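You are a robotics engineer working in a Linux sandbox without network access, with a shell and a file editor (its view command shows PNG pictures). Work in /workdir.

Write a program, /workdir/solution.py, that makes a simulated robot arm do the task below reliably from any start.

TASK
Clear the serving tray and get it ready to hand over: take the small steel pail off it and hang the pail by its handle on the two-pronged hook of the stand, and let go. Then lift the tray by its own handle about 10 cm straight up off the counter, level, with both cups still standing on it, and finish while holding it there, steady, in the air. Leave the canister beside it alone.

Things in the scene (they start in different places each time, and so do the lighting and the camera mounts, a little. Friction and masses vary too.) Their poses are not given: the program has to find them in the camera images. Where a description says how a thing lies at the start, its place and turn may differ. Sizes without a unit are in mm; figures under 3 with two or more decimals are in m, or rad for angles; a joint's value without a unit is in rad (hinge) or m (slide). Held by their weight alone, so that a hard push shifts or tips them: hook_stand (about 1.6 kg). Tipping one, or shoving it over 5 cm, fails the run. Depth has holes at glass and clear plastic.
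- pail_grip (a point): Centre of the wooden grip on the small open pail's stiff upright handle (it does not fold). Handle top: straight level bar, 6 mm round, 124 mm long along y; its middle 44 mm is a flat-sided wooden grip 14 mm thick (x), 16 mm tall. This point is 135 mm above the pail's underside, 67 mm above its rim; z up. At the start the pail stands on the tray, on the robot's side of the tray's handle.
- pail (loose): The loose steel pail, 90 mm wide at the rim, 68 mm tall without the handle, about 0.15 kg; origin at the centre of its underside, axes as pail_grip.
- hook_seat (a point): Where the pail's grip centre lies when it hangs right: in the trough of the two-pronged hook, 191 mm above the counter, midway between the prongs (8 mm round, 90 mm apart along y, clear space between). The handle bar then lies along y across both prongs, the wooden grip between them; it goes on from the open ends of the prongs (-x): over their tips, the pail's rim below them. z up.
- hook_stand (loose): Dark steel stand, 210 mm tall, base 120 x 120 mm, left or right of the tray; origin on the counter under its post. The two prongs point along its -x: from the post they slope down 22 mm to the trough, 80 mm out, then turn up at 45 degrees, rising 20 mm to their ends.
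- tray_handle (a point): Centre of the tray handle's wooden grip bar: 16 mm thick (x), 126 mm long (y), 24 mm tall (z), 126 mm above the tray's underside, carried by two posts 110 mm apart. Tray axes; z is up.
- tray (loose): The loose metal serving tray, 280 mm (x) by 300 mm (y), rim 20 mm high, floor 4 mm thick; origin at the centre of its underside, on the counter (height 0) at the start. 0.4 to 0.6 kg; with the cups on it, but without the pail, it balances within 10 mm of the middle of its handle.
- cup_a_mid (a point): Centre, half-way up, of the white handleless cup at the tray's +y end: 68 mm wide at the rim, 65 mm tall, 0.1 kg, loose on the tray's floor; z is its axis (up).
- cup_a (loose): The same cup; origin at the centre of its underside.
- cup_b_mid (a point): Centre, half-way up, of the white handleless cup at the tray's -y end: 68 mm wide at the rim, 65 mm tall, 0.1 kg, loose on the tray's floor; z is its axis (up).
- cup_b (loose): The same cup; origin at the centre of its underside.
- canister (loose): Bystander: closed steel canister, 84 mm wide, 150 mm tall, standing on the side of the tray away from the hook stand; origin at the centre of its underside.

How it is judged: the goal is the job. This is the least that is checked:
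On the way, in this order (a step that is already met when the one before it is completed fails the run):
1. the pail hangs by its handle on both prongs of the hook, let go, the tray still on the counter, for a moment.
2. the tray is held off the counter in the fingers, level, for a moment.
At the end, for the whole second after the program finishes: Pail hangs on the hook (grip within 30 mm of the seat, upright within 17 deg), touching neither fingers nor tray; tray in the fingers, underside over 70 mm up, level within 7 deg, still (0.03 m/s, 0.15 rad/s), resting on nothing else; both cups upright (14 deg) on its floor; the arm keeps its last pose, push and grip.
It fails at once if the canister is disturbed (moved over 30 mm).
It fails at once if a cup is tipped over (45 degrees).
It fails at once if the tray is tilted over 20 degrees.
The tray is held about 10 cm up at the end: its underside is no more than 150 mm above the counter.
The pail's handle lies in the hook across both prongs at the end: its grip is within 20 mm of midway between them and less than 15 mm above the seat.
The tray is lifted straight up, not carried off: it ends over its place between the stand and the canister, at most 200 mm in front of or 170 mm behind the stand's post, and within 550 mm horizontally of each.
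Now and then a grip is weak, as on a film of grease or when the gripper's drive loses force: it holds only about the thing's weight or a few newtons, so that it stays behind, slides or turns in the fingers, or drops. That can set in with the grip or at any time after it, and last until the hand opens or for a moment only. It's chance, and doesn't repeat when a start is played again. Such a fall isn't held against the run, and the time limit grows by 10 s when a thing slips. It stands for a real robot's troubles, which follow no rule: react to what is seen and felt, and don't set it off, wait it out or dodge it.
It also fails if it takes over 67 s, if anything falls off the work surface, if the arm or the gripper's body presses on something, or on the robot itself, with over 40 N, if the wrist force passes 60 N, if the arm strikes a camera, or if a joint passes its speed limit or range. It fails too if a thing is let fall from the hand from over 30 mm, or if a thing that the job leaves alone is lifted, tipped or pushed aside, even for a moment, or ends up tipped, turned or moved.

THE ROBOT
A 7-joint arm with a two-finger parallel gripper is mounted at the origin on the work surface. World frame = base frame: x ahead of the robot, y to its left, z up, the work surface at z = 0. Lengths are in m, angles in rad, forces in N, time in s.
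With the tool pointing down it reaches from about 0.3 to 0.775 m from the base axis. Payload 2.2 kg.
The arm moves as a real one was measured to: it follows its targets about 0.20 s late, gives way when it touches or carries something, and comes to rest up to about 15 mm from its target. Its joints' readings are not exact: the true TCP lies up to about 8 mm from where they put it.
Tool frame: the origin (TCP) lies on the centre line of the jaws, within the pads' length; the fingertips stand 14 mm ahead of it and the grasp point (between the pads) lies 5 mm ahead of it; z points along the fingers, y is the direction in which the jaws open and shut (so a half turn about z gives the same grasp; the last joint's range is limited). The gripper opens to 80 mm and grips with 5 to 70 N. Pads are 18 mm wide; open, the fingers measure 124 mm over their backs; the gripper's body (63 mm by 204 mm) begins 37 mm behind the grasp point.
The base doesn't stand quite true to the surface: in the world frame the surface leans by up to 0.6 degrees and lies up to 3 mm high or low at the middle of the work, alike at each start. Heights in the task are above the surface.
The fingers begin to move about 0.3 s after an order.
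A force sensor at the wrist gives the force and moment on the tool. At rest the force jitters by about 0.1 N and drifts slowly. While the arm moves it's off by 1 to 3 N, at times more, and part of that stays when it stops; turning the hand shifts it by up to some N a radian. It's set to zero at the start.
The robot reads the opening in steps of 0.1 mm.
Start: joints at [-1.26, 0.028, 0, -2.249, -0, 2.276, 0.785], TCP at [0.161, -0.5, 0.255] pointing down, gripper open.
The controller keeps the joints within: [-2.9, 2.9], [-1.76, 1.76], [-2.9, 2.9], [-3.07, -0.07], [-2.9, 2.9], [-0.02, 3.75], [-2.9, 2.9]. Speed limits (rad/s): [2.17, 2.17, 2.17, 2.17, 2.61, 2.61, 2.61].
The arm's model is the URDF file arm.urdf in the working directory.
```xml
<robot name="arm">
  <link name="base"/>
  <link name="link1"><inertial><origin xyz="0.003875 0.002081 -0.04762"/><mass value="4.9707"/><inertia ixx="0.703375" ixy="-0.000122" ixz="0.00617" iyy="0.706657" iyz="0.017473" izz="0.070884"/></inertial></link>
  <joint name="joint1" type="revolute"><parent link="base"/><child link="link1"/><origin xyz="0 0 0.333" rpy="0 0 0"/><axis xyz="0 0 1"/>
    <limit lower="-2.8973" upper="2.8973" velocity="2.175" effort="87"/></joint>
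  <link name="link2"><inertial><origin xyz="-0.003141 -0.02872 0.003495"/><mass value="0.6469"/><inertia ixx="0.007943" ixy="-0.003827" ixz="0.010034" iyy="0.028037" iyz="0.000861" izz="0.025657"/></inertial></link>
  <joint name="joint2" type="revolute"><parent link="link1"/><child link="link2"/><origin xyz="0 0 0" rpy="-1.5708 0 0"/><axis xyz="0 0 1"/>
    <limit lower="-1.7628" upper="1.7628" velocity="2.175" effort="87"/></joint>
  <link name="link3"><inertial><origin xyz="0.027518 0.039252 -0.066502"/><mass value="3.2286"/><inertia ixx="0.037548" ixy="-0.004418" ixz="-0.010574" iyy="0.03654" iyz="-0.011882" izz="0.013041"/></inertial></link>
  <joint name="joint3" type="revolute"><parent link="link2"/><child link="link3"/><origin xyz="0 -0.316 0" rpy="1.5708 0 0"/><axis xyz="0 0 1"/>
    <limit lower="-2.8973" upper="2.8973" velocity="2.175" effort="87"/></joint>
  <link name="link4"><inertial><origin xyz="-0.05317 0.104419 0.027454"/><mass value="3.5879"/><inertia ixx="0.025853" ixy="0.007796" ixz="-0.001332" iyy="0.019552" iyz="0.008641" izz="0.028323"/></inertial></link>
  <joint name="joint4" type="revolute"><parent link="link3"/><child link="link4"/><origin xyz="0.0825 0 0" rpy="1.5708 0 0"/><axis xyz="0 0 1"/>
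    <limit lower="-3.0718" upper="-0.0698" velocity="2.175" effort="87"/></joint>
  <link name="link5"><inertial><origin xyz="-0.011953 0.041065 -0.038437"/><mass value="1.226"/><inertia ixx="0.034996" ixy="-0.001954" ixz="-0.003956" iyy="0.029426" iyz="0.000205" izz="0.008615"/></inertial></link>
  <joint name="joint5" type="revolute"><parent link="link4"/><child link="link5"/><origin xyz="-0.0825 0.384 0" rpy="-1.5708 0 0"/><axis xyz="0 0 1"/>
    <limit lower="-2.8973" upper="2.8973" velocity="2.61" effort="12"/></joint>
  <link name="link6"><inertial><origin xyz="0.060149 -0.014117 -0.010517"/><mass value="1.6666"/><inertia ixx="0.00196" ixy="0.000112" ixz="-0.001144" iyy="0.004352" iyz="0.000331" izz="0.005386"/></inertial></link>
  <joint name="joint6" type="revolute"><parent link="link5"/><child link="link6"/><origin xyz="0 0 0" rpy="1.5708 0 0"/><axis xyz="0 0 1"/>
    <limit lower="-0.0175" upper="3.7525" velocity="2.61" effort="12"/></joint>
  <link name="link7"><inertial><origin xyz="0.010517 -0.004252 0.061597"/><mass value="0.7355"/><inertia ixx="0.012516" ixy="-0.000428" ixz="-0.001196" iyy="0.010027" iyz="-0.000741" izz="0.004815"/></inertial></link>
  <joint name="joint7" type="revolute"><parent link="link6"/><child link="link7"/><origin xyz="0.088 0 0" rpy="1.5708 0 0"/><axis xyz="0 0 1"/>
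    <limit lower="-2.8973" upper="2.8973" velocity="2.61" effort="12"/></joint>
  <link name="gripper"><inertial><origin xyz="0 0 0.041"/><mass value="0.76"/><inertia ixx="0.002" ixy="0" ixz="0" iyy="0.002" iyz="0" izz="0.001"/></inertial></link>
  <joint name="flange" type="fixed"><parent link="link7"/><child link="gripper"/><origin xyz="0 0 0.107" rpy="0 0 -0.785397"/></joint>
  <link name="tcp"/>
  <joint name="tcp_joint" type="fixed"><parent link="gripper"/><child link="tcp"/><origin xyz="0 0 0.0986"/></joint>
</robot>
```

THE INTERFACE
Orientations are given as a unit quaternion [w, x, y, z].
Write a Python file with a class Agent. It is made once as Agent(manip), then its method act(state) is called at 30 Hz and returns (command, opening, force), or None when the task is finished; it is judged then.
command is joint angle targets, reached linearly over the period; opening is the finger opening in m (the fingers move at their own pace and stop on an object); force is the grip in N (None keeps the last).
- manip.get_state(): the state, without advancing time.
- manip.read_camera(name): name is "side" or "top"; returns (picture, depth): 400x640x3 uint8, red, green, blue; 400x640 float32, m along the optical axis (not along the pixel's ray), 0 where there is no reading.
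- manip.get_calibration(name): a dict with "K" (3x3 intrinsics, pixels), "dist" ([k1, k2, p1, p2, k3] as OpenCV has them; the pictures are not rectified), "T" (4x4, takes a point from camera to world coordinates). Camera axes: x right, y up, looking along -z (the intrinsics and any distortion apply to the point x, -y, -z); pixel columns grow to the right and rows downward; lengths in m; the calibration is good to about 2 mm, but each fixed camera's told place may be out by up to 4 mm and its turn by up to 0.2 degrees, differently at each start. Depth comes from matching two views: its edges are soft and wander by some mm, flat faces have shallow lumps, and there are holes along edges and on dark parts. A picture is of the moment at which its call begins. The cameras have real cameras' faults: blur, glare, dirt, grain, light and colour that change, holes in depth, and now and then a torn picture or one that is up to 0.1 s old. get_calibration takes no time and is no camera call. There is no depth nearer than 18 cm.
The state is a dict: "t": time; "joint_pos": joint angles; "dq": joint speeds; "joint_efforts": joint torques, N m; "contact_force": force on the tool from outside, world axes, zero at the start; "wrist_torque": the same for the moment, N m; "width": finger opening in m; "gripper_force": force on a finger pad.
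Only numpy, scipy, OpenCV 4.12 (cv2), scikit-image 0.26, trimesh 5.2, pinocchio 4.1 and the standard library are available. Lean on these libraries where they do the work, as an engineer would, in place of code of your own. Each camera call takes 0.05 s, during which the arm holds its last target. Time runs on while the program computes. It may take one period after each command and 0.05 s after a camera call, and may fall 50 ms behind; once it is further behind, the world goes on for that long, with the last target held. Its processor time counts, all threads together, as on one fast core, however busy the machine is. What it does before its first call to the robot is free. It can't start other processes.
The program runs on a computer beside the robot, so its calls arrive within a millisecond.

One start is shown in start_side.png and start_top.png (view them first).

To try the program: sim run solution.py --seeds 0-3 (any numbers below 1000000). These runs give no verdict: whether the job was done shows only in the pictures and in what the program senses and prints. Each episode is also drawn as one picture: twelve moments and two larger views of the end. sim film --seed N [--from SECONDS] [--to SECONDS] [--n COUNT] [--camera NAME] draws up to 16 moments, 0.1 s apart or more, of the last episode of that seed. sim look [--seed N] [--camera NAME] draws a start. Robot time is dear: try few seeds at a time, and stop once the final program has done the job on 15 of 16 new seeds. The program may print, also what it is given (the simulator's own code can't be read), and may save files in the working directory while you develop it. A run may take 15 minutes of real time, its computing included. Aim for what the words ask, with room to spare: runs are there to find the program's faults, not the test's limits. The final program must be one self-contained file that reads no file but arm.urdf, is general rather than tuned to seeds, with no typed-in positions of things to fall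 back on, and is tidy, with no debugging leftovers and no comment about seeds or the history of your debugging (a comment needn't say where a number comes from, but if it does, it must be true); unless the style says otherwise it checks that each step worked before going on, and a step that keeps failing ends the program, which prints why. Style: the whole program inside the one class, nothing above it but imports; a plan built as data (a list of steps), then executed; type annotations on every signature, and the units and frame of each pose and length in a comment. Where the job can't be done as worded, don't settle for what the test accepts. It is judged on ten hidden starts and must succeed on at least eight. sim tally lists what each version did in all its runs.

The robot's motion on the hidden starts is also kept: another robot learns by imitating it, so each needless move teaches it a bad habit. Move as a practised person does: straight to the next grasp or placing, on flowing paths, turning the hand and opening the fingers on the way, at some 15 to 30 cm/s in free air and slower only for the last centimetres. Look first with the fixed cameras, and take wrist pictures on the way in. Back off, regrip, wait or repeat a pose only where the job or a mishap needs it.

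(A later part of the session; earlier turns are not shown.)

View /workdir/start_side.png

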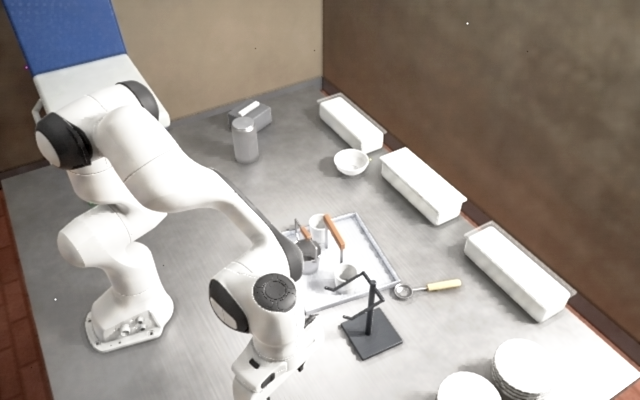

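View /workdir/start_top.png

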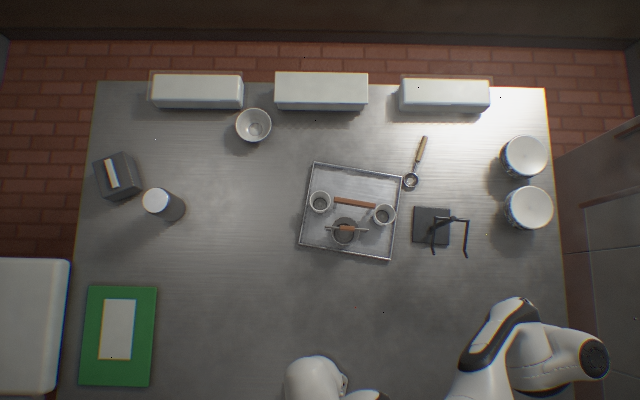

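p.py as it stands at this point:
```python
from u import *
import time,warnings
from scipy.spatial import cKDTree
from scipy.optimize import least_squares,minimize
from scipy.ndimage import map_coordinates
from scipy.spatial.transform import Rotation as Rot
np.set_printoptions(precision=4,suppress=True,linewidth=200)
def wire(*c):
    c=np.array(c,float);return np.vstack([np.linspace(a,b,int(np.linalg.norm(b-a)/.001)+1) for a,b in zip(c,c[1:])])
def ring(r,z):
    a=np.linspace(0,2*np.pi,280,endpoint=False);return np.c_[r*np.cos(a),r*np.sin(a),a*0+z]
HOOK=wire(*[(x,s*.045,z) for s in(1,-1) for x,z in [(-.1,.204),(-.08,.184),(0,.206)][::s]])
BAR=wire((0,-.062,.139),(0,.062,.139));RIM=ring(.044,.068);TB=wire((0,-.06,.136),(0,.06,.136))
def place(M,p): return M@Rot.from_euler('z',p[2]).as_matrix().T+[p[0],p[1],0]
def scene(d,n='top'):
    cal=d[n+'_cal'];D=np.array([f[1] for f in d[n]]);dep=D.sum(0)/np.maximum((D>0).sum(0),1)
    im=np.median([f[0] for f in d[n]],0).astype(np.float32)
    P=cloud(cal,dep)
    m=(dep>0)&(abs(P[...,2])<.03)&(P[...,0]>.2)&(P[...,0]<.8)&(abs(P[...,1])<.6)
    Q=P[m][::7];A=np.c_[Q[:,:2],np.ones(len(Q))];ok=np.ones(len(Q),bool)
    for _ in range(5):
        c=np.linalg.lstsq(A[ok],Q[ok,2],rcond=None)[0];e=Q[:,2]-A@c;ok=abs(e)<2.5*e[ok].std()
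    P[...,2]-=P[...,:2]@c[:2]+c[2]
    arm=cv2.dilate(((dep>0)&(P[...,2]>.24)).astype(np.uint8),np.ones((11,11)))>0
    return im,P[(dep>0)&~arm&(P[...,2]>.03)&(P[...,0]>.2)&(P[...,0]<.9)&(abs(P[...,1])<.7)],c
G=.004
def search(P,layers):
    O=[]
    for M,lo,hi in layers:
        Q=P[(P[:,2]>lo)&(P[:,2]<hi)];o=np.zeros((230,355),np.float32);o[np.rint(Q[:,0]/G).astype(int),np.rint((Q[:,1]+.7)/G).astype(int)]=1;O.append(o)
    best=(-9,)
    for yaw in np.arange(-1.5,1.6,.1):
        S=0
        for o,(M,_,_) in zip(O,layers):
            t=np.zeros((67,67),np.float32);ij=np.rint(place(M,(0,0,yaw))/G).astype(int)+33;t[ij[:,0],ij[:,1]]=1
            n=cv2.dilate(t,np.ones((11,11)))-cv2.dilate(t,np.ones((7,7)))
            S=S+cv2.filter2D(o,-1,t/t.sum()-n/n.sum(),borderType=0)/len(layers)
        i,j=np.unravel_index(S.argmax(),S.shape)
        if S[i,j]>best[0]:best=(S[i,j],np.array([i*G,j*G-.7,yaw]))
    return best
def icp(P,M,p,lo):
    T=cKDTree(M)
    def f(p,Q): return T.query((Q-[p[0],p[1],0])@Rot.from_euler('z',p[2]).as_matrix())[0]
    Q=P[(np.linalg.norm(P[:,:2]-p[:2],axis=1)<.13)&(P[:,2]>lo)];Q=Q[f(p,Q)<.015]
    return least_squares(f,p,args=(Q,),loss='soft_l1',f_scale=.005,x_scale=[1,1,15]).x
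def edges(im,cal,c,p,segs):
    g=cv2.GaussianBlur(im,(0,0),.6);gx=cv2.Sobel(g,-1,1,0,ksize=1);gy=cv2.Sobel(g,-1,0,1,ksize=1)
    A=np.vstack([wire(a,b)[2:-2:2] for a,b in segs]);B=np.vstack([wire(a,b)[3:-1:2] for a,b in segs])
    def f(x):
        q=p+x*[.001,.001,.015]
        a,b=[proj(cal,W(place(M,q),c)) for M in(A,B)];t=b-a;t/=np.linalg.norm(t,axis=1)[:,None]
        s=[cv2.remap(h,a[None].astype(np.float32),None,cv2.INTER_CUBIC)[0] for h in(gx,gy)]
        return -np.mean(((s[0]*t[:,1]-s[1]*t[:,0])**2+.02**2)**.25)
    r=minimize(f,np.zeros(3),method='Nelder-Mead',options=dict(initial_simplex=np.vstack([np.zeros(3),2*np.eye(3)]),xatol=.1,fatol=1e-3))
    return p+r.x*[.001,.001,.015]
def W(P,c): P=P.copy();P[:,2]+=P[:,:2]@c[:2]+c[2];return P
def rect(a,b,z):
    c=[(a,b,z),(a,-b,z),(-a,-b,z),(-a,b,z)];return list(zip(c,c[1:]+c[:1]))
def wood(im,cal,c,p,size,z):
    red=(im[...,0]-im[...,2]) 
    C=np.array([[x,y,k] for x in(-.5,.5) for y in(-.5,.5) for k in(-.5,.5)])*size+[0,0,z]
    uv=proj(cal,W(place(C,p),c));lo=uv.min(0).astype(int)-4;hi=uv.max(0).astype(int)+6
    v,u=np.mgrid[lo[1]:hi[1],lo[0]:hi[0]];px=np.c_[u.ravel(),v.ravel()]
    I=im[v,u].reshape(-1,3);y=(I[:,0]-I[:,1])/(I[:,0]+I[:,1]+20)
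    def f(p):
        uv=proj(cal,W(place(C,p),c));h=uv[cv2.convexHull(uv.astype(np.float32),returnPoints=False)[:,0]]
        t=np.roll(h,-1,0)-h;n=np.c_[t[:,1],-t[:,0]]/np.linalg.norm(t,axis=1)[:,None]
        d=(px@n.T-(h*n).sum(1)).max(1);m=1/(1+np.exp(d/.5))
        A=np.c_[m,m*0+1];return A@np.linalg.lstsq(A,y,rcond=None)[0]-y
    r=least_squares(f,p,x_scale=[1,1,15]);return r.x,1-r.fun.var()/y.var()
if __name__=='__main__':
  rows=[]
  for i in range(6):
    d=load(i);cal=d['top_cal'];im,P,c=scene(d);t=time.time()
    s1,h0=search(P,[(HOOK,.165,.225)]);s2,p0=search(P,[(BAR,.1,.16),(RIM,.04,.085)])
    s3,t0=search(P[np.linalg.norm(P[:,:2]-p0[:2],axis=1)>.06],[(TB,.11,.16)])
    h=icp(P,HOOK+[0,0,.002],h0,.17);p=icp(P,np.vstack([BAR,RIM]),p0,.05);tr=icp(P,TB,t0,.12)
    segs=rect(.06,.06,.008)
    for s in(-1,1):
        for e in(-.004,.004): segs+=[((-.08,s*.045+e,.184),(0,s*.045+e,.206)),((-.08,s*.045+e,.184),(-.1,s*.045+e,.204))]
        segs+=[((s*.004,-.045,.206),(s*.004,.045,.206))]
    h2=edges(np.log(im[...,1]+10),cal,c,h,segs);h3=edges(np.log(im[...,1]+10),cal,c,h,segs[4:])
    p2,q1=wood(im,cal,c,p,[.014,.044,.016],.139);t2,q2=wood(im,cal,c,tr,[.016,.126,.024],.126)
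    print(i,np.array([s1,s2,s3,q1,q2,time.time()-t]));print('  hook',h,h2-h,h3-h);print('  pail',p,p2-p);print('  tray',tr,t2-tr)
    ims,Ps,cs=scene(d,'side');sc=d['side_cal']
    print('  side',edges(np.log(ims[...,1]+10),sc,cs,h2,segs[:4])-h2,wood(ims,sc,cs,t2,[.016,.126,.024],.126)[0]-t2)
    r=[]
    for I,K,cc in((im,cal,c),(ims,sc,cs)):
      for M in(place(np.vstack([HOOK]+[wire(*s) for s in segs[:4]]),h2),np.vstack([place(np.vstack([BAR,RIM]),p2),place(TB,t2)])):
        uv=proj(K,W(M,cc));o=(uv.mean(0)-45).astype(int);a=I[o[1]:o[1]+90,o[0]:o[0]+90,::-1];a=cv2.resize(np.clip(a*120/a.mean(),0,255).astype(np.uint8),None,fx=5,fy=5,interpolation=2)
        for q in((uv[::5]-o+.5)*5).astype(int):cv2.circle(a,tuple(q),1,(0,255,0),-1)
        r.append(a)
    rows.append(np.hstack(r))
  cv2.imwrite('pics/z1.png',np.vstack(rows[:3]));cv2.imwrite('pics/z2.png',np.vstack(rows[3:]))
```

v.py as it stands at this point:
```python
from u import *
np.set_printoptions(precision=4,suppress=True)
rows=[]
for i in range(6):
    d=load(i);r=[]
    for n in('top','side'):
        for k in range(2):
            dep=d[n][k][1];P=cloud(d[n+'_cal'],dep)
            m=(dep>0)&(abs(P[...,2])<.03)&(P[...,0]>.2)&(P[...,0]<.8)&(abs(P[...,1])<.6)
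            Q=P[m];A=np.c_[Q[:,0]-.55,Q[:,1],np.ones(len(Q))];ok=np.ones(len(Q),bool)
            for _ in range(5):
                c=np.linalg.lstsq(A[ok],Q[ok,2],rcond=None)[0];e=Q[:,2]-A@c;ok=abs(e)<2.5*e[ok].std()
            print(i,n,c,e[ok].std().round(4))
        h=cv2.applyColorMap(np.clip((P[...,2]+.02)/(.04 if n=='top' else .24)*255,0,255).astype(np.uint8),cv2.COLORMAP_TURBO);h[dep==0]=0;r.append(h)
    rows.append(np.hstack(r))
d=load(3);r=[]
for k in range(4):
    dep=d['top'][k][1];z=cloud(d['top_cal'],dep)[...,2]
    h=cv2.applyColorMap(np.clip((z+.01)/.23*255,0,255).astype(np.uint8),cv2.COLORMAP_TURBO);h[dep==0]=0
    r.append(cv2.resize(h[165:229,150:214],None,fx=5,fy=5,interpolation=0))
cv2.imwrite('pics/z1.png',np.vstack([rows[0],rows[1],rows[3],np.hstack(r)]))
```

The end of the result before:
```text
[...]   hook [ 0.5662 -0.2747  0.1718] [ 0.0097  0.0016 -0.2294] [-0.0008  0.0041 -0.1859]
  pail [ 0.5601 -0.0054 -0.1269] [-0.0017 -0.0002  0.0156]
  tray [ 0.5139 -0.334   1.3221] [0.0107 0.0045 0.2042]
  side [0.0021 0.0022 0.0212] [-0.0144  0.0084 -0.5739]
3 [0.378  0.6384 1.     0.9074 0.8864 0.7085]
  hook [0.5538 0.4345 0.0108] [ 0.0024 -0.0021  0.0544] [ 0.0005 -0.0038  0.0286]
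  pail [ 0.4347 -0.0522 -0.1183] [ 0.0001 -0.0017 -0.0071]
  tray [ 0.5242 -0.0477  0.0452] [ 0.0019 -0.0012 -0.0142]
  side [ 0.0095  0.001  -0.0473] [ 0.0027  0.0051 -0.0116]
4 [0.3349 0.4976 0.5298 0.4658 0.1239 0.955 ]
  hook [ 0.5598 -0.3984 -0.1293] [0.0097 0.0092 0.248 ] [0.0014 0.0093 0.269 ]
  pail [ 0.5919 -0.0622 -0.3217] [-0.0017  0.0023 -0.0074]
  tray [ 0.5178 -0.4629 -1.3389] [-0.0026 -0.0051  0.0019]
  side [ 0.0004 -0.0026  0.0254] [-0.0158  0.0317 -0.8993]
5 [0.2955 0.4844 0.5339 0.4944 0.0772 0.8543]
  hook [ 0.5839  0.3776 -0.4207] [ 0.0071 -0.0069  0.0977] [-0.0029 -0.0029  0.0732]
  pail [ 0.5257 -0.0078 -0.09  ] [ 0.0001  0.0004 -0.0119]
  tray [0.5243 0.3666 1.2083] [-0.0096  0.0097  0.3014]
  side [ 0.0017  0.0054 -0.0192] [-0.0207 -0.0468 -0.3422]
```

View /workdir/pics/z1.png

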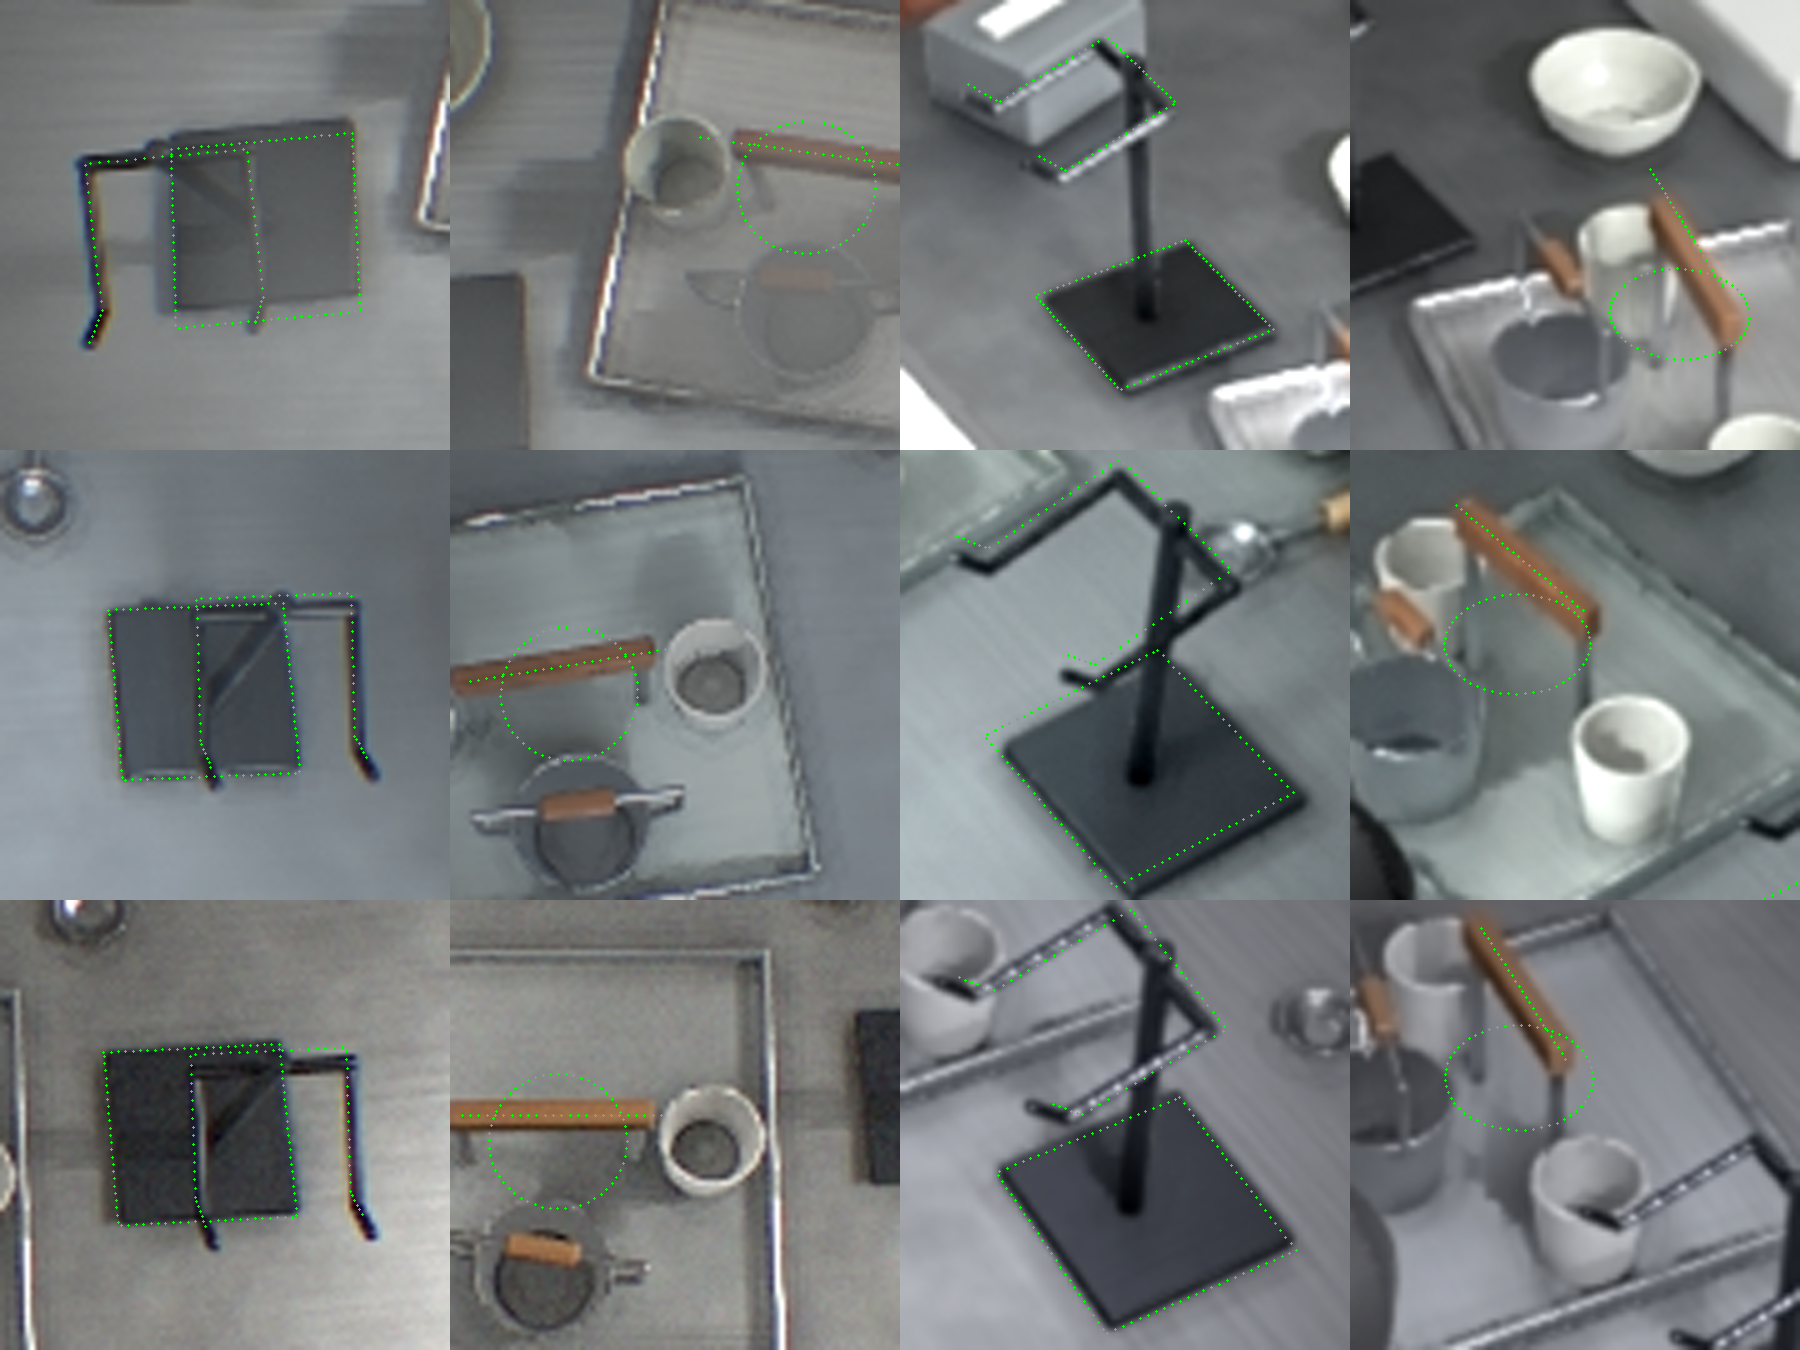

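```bash
cd /workdir; cat > p2.py <<'E'
from p import *
HOOK=wire(*[(x,s*.045,z) for s in(1,-1) for x,z in [(-.1,.203),(-.08,.183),(0,.205)][::s]])
def scene2(d,n='top'):
    im,_,c=scene(d,n);cal=d[n+'_cal'];H=[]
    for _,dep in d[n]:
        P=cloud(cal,dep);h=(P[...,2]-P[...,:2]@c[:2]-c[2]).astype(np.float32);h[dep==0]=-1;H.append(h)
    H=np.array(H);top=cv2.dilate(H.max(0),np.ones((5,5)))
    return im,np.where(H==-1,top,H).mean(0),c
gx,gy=np.meshgrid(np.arange(.2,.9,G),np.arange(-.7,.7,G),indexing='ij')
def search(h,cal,c,layers):
    O=[]
    for M,N,lo,hi in layers:
        uv=proj(cal,W(np.c_[gx.ravel(),gy.ravel(),gx.ravel()*0+M[:,2].mean()],c)).reshape(*gx.shape,2).astype(np.float32)
        O.append(cv2.remap(((h>lo)&(h<hi)).astype(np.float32),uv,None,1))
    best=(-9,)
    for yaw in np.arange(-1.5,1.6,.1):
        S=9
        for o,(M,_,_,_) in zip(O,layers):
            t=np.zeros((67,67),np.float32);ij=np.rint(place(M,(0,0,yaw))/G).astype(int)+33;t[ij[:,0],ij[:,1]]=1
            n=cv2.dilate(t,np.ones((11,11)))-cv2.dilate(t,np.ones((7,7)))
            S=np.minimum(S,cv2.filter2D(o,-1,t/t.sum()-n/n.sum(),borderType=0))
        i,j=np.unravel_index(S.argmax(),S.shape)
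        if S[i,j]>best[0]:best=(S[i,j],np.array([gx[i,j],gy[i,j],yaw]))
    return best
def ridge(h,cal,c,p,parts):
    B=[cv2.GaussianBlur(np.clip((h-lo)/(hi-lo),0,1),(0,0),1.2) for M,lo,hi in parts]
    def f(p): return np.concatenate([1.1-map_coordinates(b,proj(cal,W(place(M[::2],p),c)).T[::-1],order=1) for b,(M,_,_) in zip(B,parts)])
    r=minimize(lambda x:(f(p+x*[.001,.001,.015])**2).mean(),np.zeros(3),method='Nelder-Mead',options=dict(initial_simplex=np.vstack([np.zeros(3),2*np.eye(3)]),xatol=.1,fatol=1e-3))
    return p+r.x*[.001,.001,.015]
if __name__=='__main__':
  rows=[]
  for i in range(6):
    d=load(i);cal=d['top_cal'];im,h,c=scene2(d);t=time.time()
    s1,h0=search(h,cal,c,[(HOOK,0,.13,.225)])
    h1=ridge(h,cal,c,h0,[(HOOK[abs(HOOK[:,1])>.02],.03,.17)])
    segs=rect(.06,.06,.008)
    for s in(-1,1):
        for e in(-.004,.004): segs+=[((-.08,s*.045+e,.183),(0,s*.045+e,.205)),((-.08,s*.045+e,.183),(-.1,s*.045+e,.203))]
        segs+=[((s*.004,-.045,.205),(s*.004,.045,.205))]
    h2=edges(np.log(im[...,1]+10),cal,c,h1,segs);h3=edges(np.log(im[...,1]+10),cal,c,h1,segs[:4])
    print(i,round(s1,2),'  hook',h1,h0-h1,h2-h1,h3-h1)
    r=[]
    M=place(np.vstack([HOOK]+[wire(*s) for s in segs[:4]]),h2)
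    uv=proj(cal,W(M,c));o=(uv.mean(0)-35).astype(int)
    for I in(im,np.dstack([h*1000]*3)):
        a=I[o[1]:o[1]+70,o[0]:o[0]+70,::-1];a=cv2.resize(np.clip(a*(120/a.mean() if I is im else 1),0,255).astype(np.uint8),None,fx=7,fy=7,interpolation=2)
        for q in((uv[::5]-o+.5)*7).astype(int):cv2.circle(a,tuple(q),1,(0,255,0),-1)
        r.append(a)
    rows.append(np.hstack(r))
  cv2.imwrite('pics/z1.png',np.hstack([np.vstack(rows[:3]),np.vstack(rows[3:])]))
E
python p2.py
```

View /workdir/pics/z1.png

```text
0 0.95   hook [0.569  0.3501 0.0534] [0.003  0.0019 0.0466] [-0.0009  0.0011  0.0183] [0.0088 0.0011 0.0129]
1 0.95   hook [ 0.6287 -0.2867 -0.0039] [0.0033 0.0027 0.0039] [0.003  0.0015 0.0141] [0.011  0.0022 0.0271]
2 0.96   hook [ 0.5652 -0.2749 -0.0585] [ 0.0028 -0.0011 -0.0415] [-0.0003  0.0016  0.0272] [-0.0009  0.0019  0.0159]
3 0.97   hook [ 0.5537  0.4283 -0.0036] [-0.0017 -0.0003  0.0036] [0.0022 0.001  0.0278] [0.0103 0.0023 0.0075]
4 0.96   hook [ 0.5617 -0.391   0.1382] [ 0.0023 -0.001  -0.0382] [ 0.0018  0.0011 -0.0094] [0.0088 0.0015 0.0016]
5 0.93   hook [ 0.5823  0.3748 -0.3494] [0.0017 0.0012 0.0494] [-0.0007 -0.0001 -0.0007] [ 0.0101 -0.0042 -0.0044]
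```

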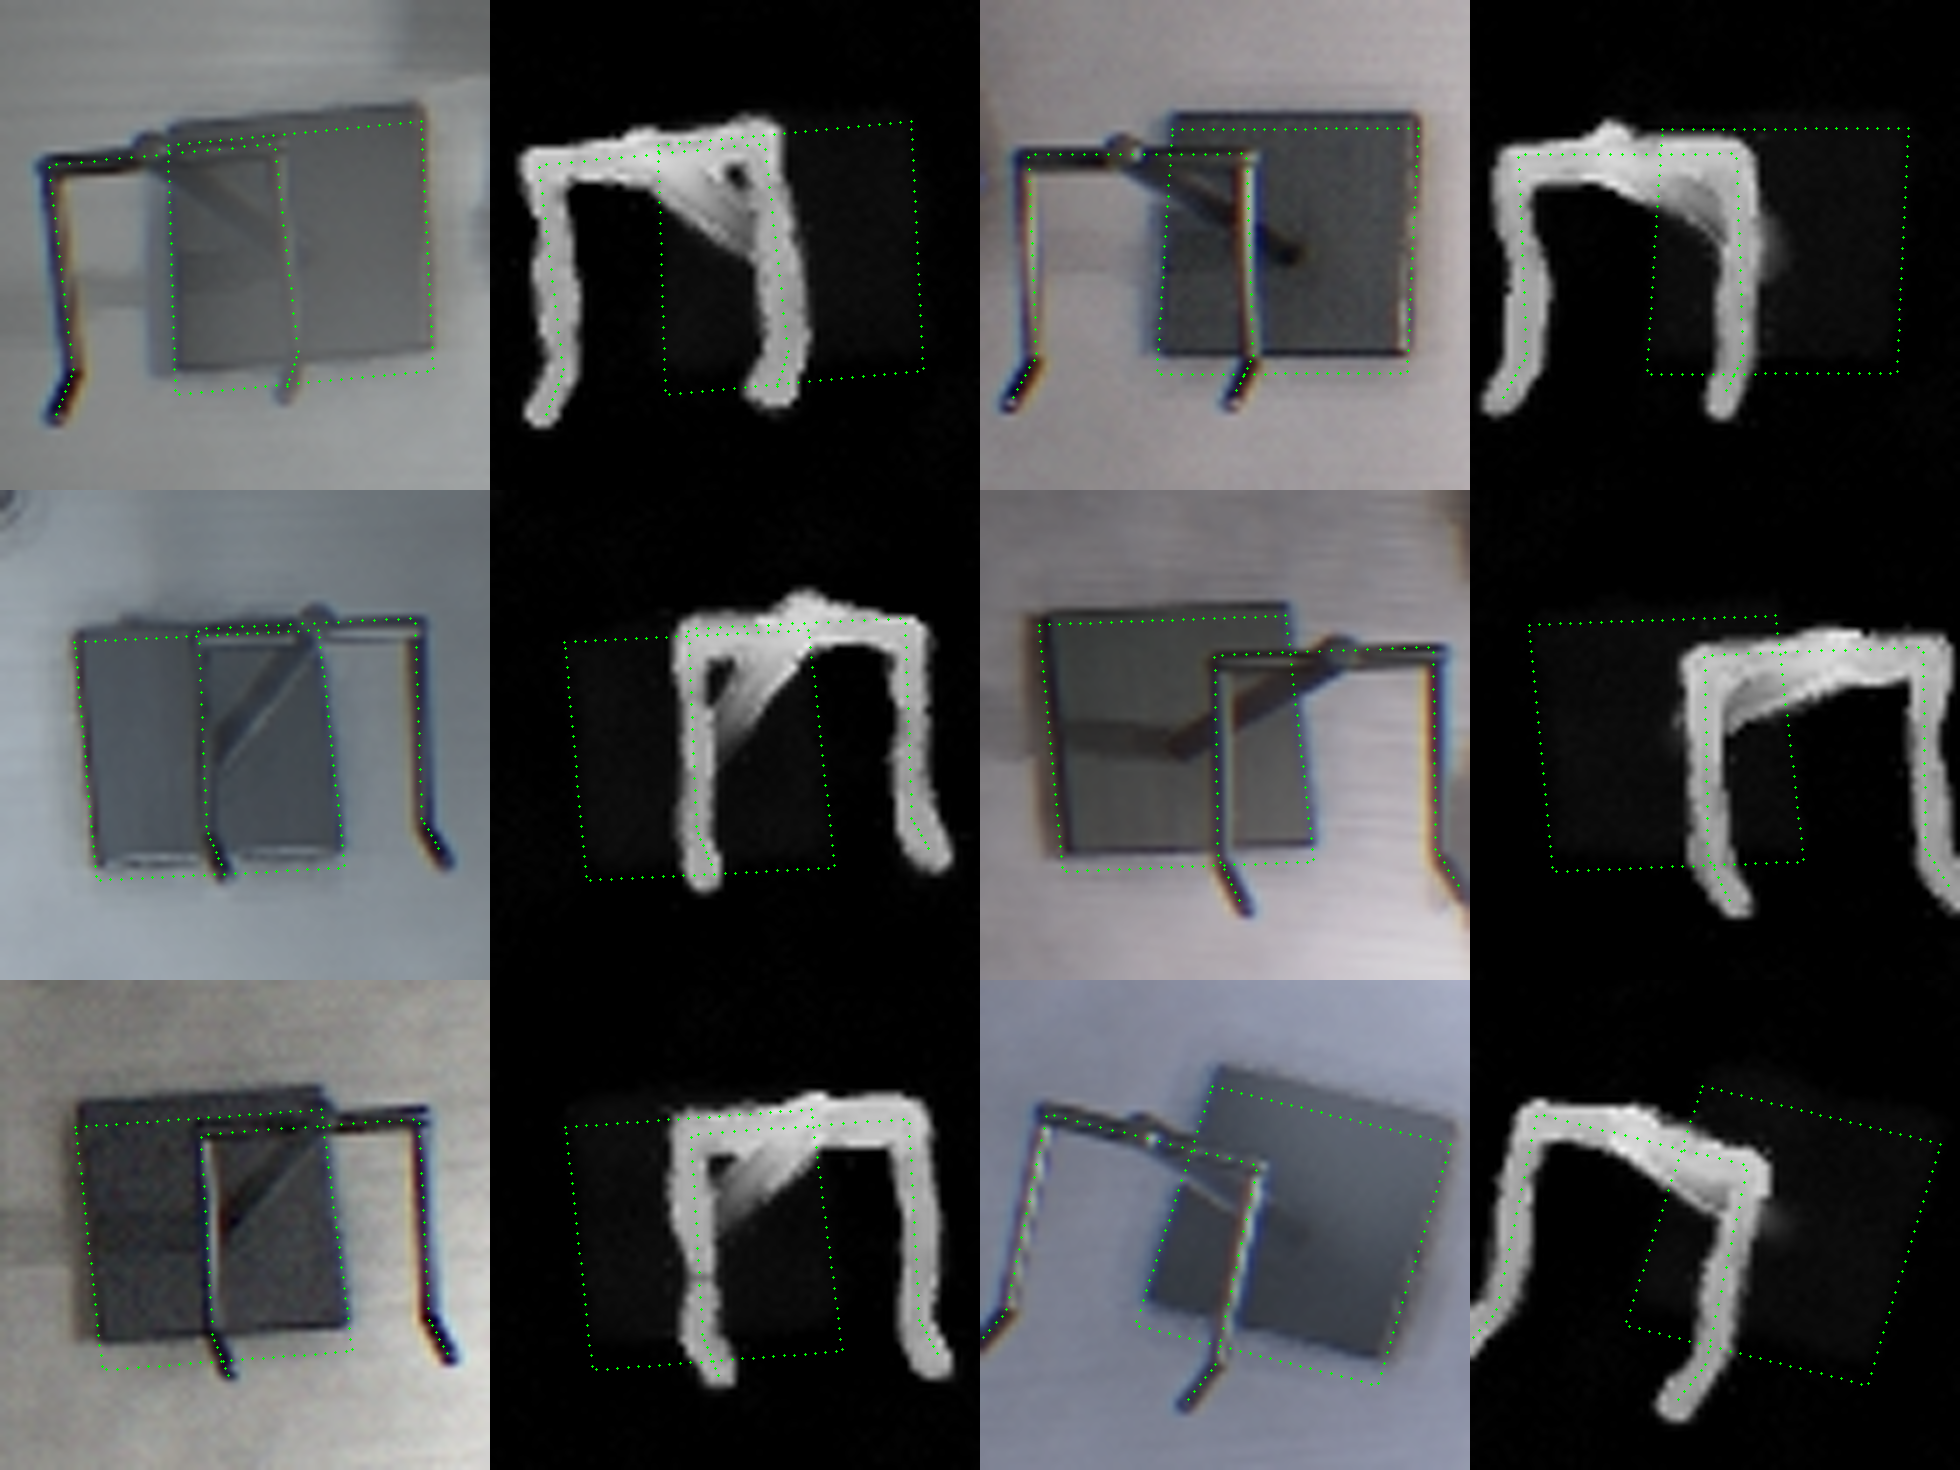

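```bash
cd /workdir; cat > solution.py <<'E'
from collections import deque
from typing import Any, Callable, Generator, Optional, Sequence

import cv2
import numpy as np
import pinocchio as pin
from scipy.ndimage import convolve1d, map_coordinates
from scipy.optimize import least_squares, minimize
from scipy.spatial.transform import Rotation
from scipy.special import expit


class Agent:
    """Hangs the pail on the hook, then lifts the tray and holds it."""

    DT = 1 / 30
    LAG = 6
    FAST, SLOW = 0.28, 0.07
    TURN = 1.4
    GRASP_AHEAD = 0.005
    PAIL_GRIP_Z = 0.135
    TRAY_FLOOR = 0.004
    TRAY_GRIP_Z = 0.126
    PAIL_GRIP = (0.014, 0.044, 0.016)
    TRAY_GRIP = (0.016, 0.126, 0.024)
    SEAT = (-0.078, 0.0, 0.191)
    CELL = 0.004

    def __init__(self, manip: Any) -> None:
        cv2.setNumThreads(1)
        self.manip = manip
        self.model = pin.buildModelFromUrdf("arm.urdf")
        self.data = self.model.createData()
        self.tcp = self.model.getFrameId("tcp")
        prong = [(-0.1, 0.203), (-0.08, 0.183), (0.0, 0.205)]
        self.hook_wire = self._wire([(x, s * 0.045, z) for s in (1, -1) for x, z in prong[::s]]) - self.SEAT
        self.bar_wire = self._wire([(0, -0.061, 0), (0, 0.061, 0)])
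        turn = np.linspace(0, 2 * np.pi, 120, endpoint=False)
        self.rim_wire = np.c_[0.043 * np.cos(turn), 0.043 * np.sin(turn), np.full(120, -0.067)]
        self.grid = np.stack(np.meshgrid(np.arange(0.2, 0.88, self.CELL), np.arange(-0.68, 0.68, self.CELL), indexing="ij"), -1)
        self.cameras = {name: self._camera(name) for name in ("top", "side")}
        self.state = {}
        self.opening, self.force = 0.08, 20.0
        self.bias = np.zeros(7)
        self.run = self._execute()

    def act(self, state: dict) -> Optional[tuple]:
        self.state = state
        return next(self.run, None)

    def _mark(self, name):
        pass

    def _execute(self) -> Generator:
        self.q = np.array(self.state["joint_pos"])
        self.sent = deque([self.q] * (2 * self.LAG), maxlen=2 * self.LAG)
        self._survey()
        self.flip = np.pi / 2
        if all(np.arctan2(p[1], p[0]) - p[3] < 0.35 for p in (self.pail, self.seat, self.tray)):
            self.flip = -np.pi / 2
        self.goal = self._hand()
        P, S, T, at = self.pail, self.seat, self.tray, self._offset
        self.opening = 0.045
        yield from self._move([(at(P, z=0.12), self.FAST), (at(P, z=0.03), 0.2), (P, self.SLOW)])
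        yield from self._settle()
        self._mark("at_pail")
        yield from self._close(40.0)
        self._mark("closed")
        yield from self._move([(at(P, z=0.02), 0.1), (at(P, z=0.09), 0.2), (at(S, x=-0.09, z=0.038), self.FAST), (at(S, x=-0.055, z=0.038), 0.15)])
        yield from self._settle()
        self._mark("prehook")
        yield from self._move([(at(S, x=0.002, z=0.038), 0.1), (at(S, x=0.002, z=0.003), self.SLOW)])
        yield from self._settle()
        self._mark("seat")
        f0 = self.state["contact_force"][2]
        yield from self._move([(at(S, z=-0.012), 0.015)], lambda: self.state["contact_force"][2] - f0 > 3)
        self._mark("touch")
        self.opening = 0.045
        yield from self._wait(0.6)
        yield from self._move([(at(S, z=0.08), 0.2), (at(T, z=0.13), self.FAST), (at(T, z=0.03), 0.2), (T, self.SLOW)])
        yield from self._settle()
        self._mark("at_tray")
        yield from self._close(70.0)
        self._mark("closed2")
        yield from self._move([(at(T, z=0.015), 0.05), (at(T, z=0.1), 0.12)])
        yield from self._wait(1.5)
        self._mark("end")

    # motion
    def _rotation(self, pose: np.ndarray) -> np.ndarray:
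        return pin.rpy.rpyToMatrix(pose[5], pose[4], pose[3])

    def _place(self, points: np.ndarray, pose: np.ndarray) -> np.ndarray:
        return points @ self._rotation(pose).T + pose[:3]

    def _offset(self, pose: np.ndarray, x: float = 0.0, y: float = 0.0, z: float = 0.0) -> np.ndarray:
        return np.r_[self._place(np.array([x, y, z]), pose), pose[3:]]

    def _hand(self) -> np.ndarray:
        pin.framesForwardKinematics(self.model, self.data, np.array(self.state["joint_pos"]))
        tool = self.data.oMf[self.tcp]
        turn = tool.rotation @ pin.rpy.rpyToMatrix(np.pi, 0.0, self.flip).T
        return np.r_[tool.act(np.array([0, 0, self.GRASP_AHEAD])), pin.rpy.matrixToRpy(turn)[::-1]]

    def _joints(self, pose: np.ndarray, q: np.ndarray) -> np.ndarray:
        turn = self._rotation(pose) @ pin.rpy.rpyToMatrix(np.pi, 0.0, self.flip)
        target = pin.SE3(turn, pose[:3] - self.GRASP_AHEAD * turn[:, 2])
        for _ in range(3):
            pin.framesForwardKinematics(self.model, self.data, q)
            error = pin.log(self.data.oMf[self.tcp].actInv(target)).vector
            jac = pin.computeFrameJacobian(self.model, self.data, q, self.tcp)
            rest = np.zeros(7)
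            rest[2] = -0.1 * q[2]
            q = q + rest + jac.T @ np.linalg.solve(jac @ jac.T + 1e-4 * np.eye(6), error - jac @ rest)
            q = np.clip(q, self.model.lowerPositionLimit + 0.08, self.model.upperPositionLimit - 0.08)
        return q

    def _tick(self, gain: float = 0.0) -> tuple:
        step = self._joints(self.goal, self.q) - self.q
        self.q = self.q + step / max(1.0, np.max(np.abs(step) / (0.8 * self.model.velocityLimit * self.DT)))
        error = np.mean(self.sent, axis=0) - self.state["joint_pos"]
        self.bias = np.clip(self.bias + gain * self.DT * error, -0.08, 0.08)
        self.sent.append(self.q)
        return self.q + self.bias, self.opening, self.force

    def _move(self, legs: Sequence[tuple], stop: Optional[Callable[[], bool]] = None) -> Generator:
        poses = np.array([self.goal] + [pose for pose, _ in legs])
        steps = np.diff(poses, axis=0)
        spans = np.maximum(np.linalg.norm(steps[:, :3], axis=1) / [speed for _, speed in legs],
                           np.linalg.norm(steps[:, 3:], axis=1) / self.TURN)
        times = np.r_[0, np.cumsum(spans + 1e-6)]
        window = np.hanning(17)
        ticks = np.arange(-6, times[-1] / self.DT + 8) * self.DT
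        path = np.stack([np.interp(ticks, times, column) for column in poses.T], axis=1)
        for pose in convolve1d(path, window / window.sum(), axis=0, mode="nearest"):
            if stop and stop():
                return False
            self.goal = pose
            yield self._tick(1.0)
        return True

    def _settle(self) -> Generator:
        for _ in range(45):
            if np.linalg.norm(self._hand()[:3] - self.goal[:3]) < 0.001:
                break
            yield self._tick(2.5)

    def _wait(self, seconds: float) -> Generator:
        for _ in range(round(seconds / self.DT)):
            yield self._tick()

    def _close(self, force: float) -> Generator:
        self.opening, self.force = 0.0, force
        yield from self._wait(1.0)

    # perception
    def _wire(self, corners: Sequence) -> np.ndarray:
        corners = np.array(corners, float)
        return np.vstack([np.linspace(a, b, int(np.linalg.norm(b - a) / 0.002) + 1) for a, b in zip(corners, corners[1:])])

    def _camera(self, name: str) -> dict:
        camera = dict(self.manip.get_calibration(name))
        pixels = np.stack(np.meshgrid(np.arange(640.0), np.arange(400.0)), -1).reshape(-1, 1, 2)
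        x, y = cv2.undistortPoints(pixels, camera["K"], camera["dist"])[:, 0].T
        rays = np.c_[x, -y, -np.ones_like(x)] @ camera["T"][:3, :3].T
        camera["rays"] = rays.reshape(400, 640, 3).astype(np.float32)
        return camera

    def _project(self, view: dict, points: np.ndarray) -> np.ndarray:
        local = (points - view["T"][:3, 3]) @ view["T"][:3, :3] * (1, -1, -1)
        return cv2.projectPoints(local, np.zeros(3), np.zeros(3), view["K"], view["dist"])[0][:, 0]

    def _look(self, name: str, count: int) -> dict:
        camera = self.cameras[name]
        pictures, depths = (np.array(part) for part in zip(*[self.manip.read_camera(name) for _ in range(count)]))
        eye = camera["T"][:3, 3]
        if "counter" not in camera:
            x, y, z = (eye + camera["rays"][::5, ::5] * np.median(depths[:, ::5, ::5], axis=0)[..., None]).reshape(-1, 3).T
            low = (np.abs(z) < 0.025) & (x > 0.2) & (x < 0.8) & (np.abs(y) < 0.6)

            def misfit(plane: np.ndarray) -> np.ndarray:
                return plane[0] * x[low] + plane[1] * y[low] + plane[2] - z[low]

            camera["counter"] = least_squares(misfit, np.zeros(3), loss="cauchy", f_scale=0.004).x
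        normal = np.r_[-camera["counter"][:2], 1].astype(np.float32)
        heights = np.where(depths > 0, depths * (camera["rays"] @ normal) + np.float32(eye @ normal - camera["counter"][2]), -1)
        tallest = cv2.dilate(heights.max(axis=0), np.ones((5, 5)))
        picture = pictures.mean(axis=0, dtype=np.float32)
        red, green = picture[..., 0], picture[..., 1]
        return dict(camera, depths=depths, tallest=tallest, height=np.where(depths > 0, heights, tallest).mean(axis=0),
                    redness=(red - green) / (red + green + 20), shade=np.log(green + 10))

    def _standing(self, view: dict, place: Sequence[float], height: float) -> np.ndarray:
        x, y, yaw = place
        return np.array([x, y, height + view["counter"] @ (x, y, 1), yaw, 0.0, 0.0])

    def _search(self, view: dict, height: float, layers: list, allowed: np.ndarray) -> tuple:
        left, top, wide, tall = cv2.boundingRect(allowed.astype(np.uint8))
        crop = np.s_[max(top - 30, 0):top + tall + 30, max(left - 30, 0):left + wide + 30]
        grid, allowed = self.grid[crop], allowed[crop]
        cells = grid.reshape(-1, 2)
        floor = cells @ view["counter"][:2] + view["counter"][2]
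        plans = []
        for wire, mask in layers:
            pixels = self._project(view, np.c_[cells, floor + height + wire[:, 2].mean()])
            plans.append(cv2.remap(mask.astype(np.float32), pixels.reshape(grid.shape).astype(np.float32), None, cv2.INTER_LINEAR))
        best, place = -np.inf, None
        for yaw in np.arange(-1.5, 1.6, 0.1):
            score = np.where(allowed, np.float32(1), np.float32(-1))
            for plan, (wire, _) in zip(plans, layers):
                shape = np.zeros((61, 61), np.float32)
                rows, columns, _ = np.rint(self._place(wire, np.array([0, 0, 0, yaw, 0, 0])) / self.CELL).astype(int).T + 30
                shape[rows, columns] = 1
                around = cv2.dilate(shape, np.ones((13, 13))) - cv2.dilate(shape, np.ones((9, 9)))
                score = np.minimum(score, cv2.filter2D(plan, -1, shape / shape.sum() - around / around.sum(), borderType=cv2.BORDER_CONSTANT))
            if score.max() > best:
                best, place = score.max(), (*cells[score.argmax()], yaw)
        return self._standing(view, place, height), float(best)

    def _refine(self, pose: np.ndarray, cost: Callable[[np.ndarray], float]) -> np.ndarray:
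        def moved(step: np.ndarray) -> np.ndarray:
            return pose + (0.002 * step[0], 0.002 * step[1], 0, 0.03 * step[2], 0, 0)

        def stepped(step: np.ndarray) -> float:
            return cost(moved(step))

        options = {"initial_simplex": np.vstack([np.zeros(3), np.eye(3)]), "xatol": 0.05, "fatol": 1e-2, "maxfev": 150}
        return moved(minimize(stepped, np.zeros(3), method="Nelder-Mead", options=options).x)

    def _fit_ridges(self, view: dict, pose: np.ndarray, parts: list) -> np.ndarray:
        maps = [cv2.GaussianBlur(np.clip((view["height"] - low) / (high - low), 0, 1), (0, 0), 1.3) for _, low, high in parts]

        def cost(trial: np.ndarray) -> float:
            return sum(np.mean((1.1 - map_coordinates(ridge, self._project(view, self._place(wire, trial)).T[::-1], order=1)) ** 2)
                       for ridge, (wire, _, _) in zip(maps, parts))

        return self._refine(pose, cost)

    def _fit_wood(self, view: dict, pose: np.ndarray, size: Sequence[float]) -> np.ndarray:
        corners = (np.array(list(np.ndindex(2, 2, 2))) - 0.5) * size
        outline = self._project(view, self._place(corners, pose))
        area = np.zeros((400, 640), np.uint8)
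        cv2.fillConvexPoly(area, cv2.convexHull(np.rint(outline).astype(np.int32)), 1)
        rows, columns = np.nonzero(cv2.dilate(area, np.ones((11, 11))))
        pixels, redness = np.c_[columns, rows], view["redness"][rows, columns]

        def cost(trial: np.ndarray) -> float:
            hull = cv2.convexHull(self._project(view, self._place(corners, trial)).astype(np.float32))[:, 0].astype(float)
            sides = np.roll(hull, -1, axis=0) - hull
            normals = sides[:, ::-1] * (1, -1) / np.linalg.norm(sides, axis=1, keepdims=True)
            outside = (pixels @ normals.T - (hull * normals).sum(axis=1)).max(axis=1)
            return -np.corrcoef(expit(-2 * outside), redness)[0, 1]

        fitted = self._refine(pose, cost)
        self.dbg = (fitted - pose)[[0, 1, 3]], cost(fitted)
        return fitted if cost(fitted) < -0.7 else pose

    def _fit_stand_edges(self, view: dict, pose: np.ndarray) -> np.ndarray:
        base = [(0.01 + x, y, 0.008) for x, y in ((0.06, 0.06), (0.06, -0.06), (-0.06, -0.06), (-0.06, 0.06))]
        lines = list(zip(base, base[1:] + base[:1]))
        for y in (-0.049, -0.041, 0.041, 0.049):
            lines += [((-0.08, y, 0.183), (0, y, 0.205)), ((-0.08, y, 0.183), (-0.1, y, 0.203))]
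        lines += [((x, -0.045, 0.205), (x, 0.045, 0.205)) for x in (-0.004, 0.004)]
        wires = [self._wire(line) - self.SEAT for line in lines]
        points, ahead = np.vstack([wire[:-1] for wire in wires]), np.vstack([wire[1:] for wire in wires])
        along = self._project(view, self._place(ahead, pose)) - self._project(view, self._place(points, pose))
        along /= np.linalg.norm(along, axis=1, keepdims=True)
        slopes = np.gradient(cv2.GaussianBlur(view["shade"], (0, 0), 0.6))

        def cost(trial: np.ndarray) -> float:
            pixels = self._project(view, self._place(points, trial)).T[::-1]
            down, right = (map_coordinates(slope, pixels, order=1) for slope in slopes)
            return -np.mean(((right * along[:, 1] - down * along[:, 0]) ** 2 + 1e-4) ** 0.25)

        return self._refine(pose, cost)

    def _away(self, pose: np.ndarray) -> np.ndarray:
        return np.linalg.norm(self.grid - pose[:2], axis=-1)

    def _survey(self) -> None:
        view = self._look("top", 4)
        height, tallest = view["height"], view["tallest"]
        reach = self._away(np.zeros(2)) > 0.28
        seat, s1 = self._search(view, self.SEAT[2], [(self.hook_wire, (height > 0.13) & (tallest < 0.235))], reach)
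        seat = self._fit_ridges(view, seat, [(self.hook_wire[np.abs(self.hook_wire[:, 1]) > 0.02], 0.03, 0.17)])
        self.seat = self._fit_stand_edges(view, seat)
        print("seat", round(s1, 2), self.seat[:4], (self.seat - seat)[[0, 1, 3]])
        bars = (height > 0.09) & (tallest < 0.165)
        tray, s2 = self._search(view, self.TRAY_GRIP_Z, [(self.bar_wire, bars & (view["redness"] > 0.04))], reach)
        self.tray = self._fit_wood(view, tray, self.TRAY_GRIP)
        print("tray", round(s2, 2), self.tray[:4], self.dbg)
        away = self._away(self.tray)
        pail, s3 = self._search(view, self.PAIL_GRIP_Z + self.TRAY_FLOOR, [(self.bar_wire, bars), (self.rim_wire, height > 0.035)], (away > 0.045) & (away < 0.16))
        pail = self._fit_ridges(view, pail, [(self.bar_wire, 0.06, 0.13), (self.rim_wire, 0.01, 0.06)])
        self.pail = self._fit_wood(view, pail, self.PAIL_GRIP)
        print("pail", round(s3, 2), self.pail[:4], self.dbg)
E
cat > off.py <<'E'
import sys,time,glob,pickle,numpy as np
from solution import Agent
np.set_printoptions(precision=4,suppress=True,linewidth=200)
class M:
    def __init__(s,d): s.d=d;s.k=0
    def get_calibration(s,n): return s.d[n+'_cal']
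    def read_camera(s,n): s.k+=1;return s.d[n][s.k%len(s.d[n])]
if __name__=='__main__':
  for f in sorted(glob.glob('data/s*.pkl')):
    a=Agent(M(pickle.load(open(f,'rb'))));t=time.process_time();a._survey();print(f,time.process_time()-t)
E
python off.py
cat > wrap.txt <<'E'

import pickle
np.set_printoptions(precision=4,suppress=True,linewidth=200)
Base=Agent
class Tap:
    def __init__(s,m): s.m=m;s.frames=[];s.t=0
    def get_calibration(s,n): return s.m.get_calibration(n)
    def get_state(s): return s.m.get_state()
    def read_camera(s,n):
        r=s.m.read_camera(n);s.frames.append((s.t,n,r));return r
class Agent(Base):
    def __init__(s,m):
        s.log=[];s.marks={};super().__init__(Tap(m))
    def _mark(s,name):
        print(name,round(s.state['t'],2),s._hand()-s.goal,s.state['contact_force'],s.state['width'])
        if name in('at_pail','prehook','at_tray','end'):
            s.marks[name]=dict(hand=s._hand(),**{n:[s.manip.m.read_camera(n) for _ in range(2)] for n in('top','side')})
    def act(s,st):
        s.manip.t=st['t']
        r=super().act(st)
        if r is not None: s.log.append(dict(st,cmd=r[0],q=s.q,goal=s.goal.copy(),hand=s._hand(),opening=r[1]))
        else:
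            cal={n+'_cal':s.manip.get_calibration(n) for n in('top','side')}
            f='logs/%d.pkl'%int(cal['top_cal']['T'][0,3]*1e6);print('LOG',f)
            pickle.dump(dict(cal,log=s.log,marks=s.marks,frames=s.manip.frames,**{k:getattr(s,k,None) for k in('pail','seat','tray','flip')}),open(f,'wb'))
        return r
E
cat > go.sh <<'E'
mkdir -p logs; cat solution.py wrap.txt $2 > dev.py; sim run dev.py --seeds $1 > out.txt 2>&1; cat out.txt >> all.txt
awk '/^seed/{s=$2;sub(":","",s)} /LOG/{system("mv "$2" logs/s"s".pkl")}' out.txt; grep -v LOG out.txt
E
```

```text
seat 0.96 [0.4892 0.3458 0.1916 0.0644] [-0.0021  0.      0.0067]
tray 1.0 [ 0.6765  0.0765  0.1285 -0.1752] (array([0.0005, 0.0005, 0.0248]), np.float64(-0.9207911548327674))
pail 0.66 [ 0.598   0.1011  0.1409 -0.0833] (array([ 0.0026,  0.0023, -0.0035]), np.float64(-0.9507270844018352))
data/s0.pkl 0.78116097
seat 0.97 [ 0.5528 -0.2861  0.1883  0.0133] [0.0022 0.0003 0.0173]
tray 1.0 [0.5743 0.0515 0.1235 0.1199] (array([-0.0017, -0.0005,  0.0199]), np.float64(-0.966635337261623))
pail 0.5 [0.4864 0.0391 0.136  0.0936] (array([ 0.    ,  0.0005, -0.0029]), np.float64(-0.9819483947767353))
data/s1.pkl 0.7611442589999999
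seat 0.98 [ 0.4883 -0.2706  0.1929 -0.037 ] [ 0.0011 -0.0004  0.0229]
tray 1.0 [ 0.5619 -0.001   0.1274 -0.0989] (array([ 0.0019, -0.001 ,  0.0011]), np.float64(-0.9619840568432931))
pail 0.51 [ 0.4775  0.0125  0.1397 -0.2487] (array([0.0005, 0.0002, 0.0099]), np.float64(-0.9654020918831767))
data/s2.pkl 0.7484087639999997
seat 0.99 [0.4749 0.4286 0.1877 0.0205] [-0.0015  0.0001  0.0039]
tray 1.0 [ 0.5261 -0.0488  0.1259  0.0315] (array([ 0.0021, -0.0008,  0.0315]), np.float64(-0.9406150038893807))
pail 0.79 [ 0.4347 -0.0539  0.1384 -0.1252] (array([-0.0005, -0.0007,  0.0071]), np.float64(-0.9517374435451401))
data/s3.pkl 0.7354295780000006
seat 0.96 [ 0.4835 -0.4008  0.1912  0.1323] [-0.0008  0.001  -0.0054]
tray 1.0 [ 0.5915 -0.0674  0.1253 -0.3099] (array([-0.0005,  0.0006, -0.0099]), np.float64(-0.9590686777202272))
pail 0.51 [ 0.51   -0.0448  0.1377 -0.422 ] (array([ 0.0016, -0.0009,  0.0052]), np.float64(-0.9761733360114749))
data/s4.pkl 0.7145797140000001
seat 0.93 [ 0.5088  0.4011  0.1828 -0.345 ] [ 0.     -0.0005  0.0047]
tray 0.99 [ 0.5284 -0.0075  0.1191 -0.1011] (array([-0.0036,  0.0005, -0.0011]), np.float64(-0.965418337950378))
pail 0.66 [ 0.4363 -0.0004  0.1316 -0.2843] (array([-0.0003, -0.0007, -0.0193]), np.float64(-0.9767888986492227))
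data/s5.pkl 0.7353134399999997
```

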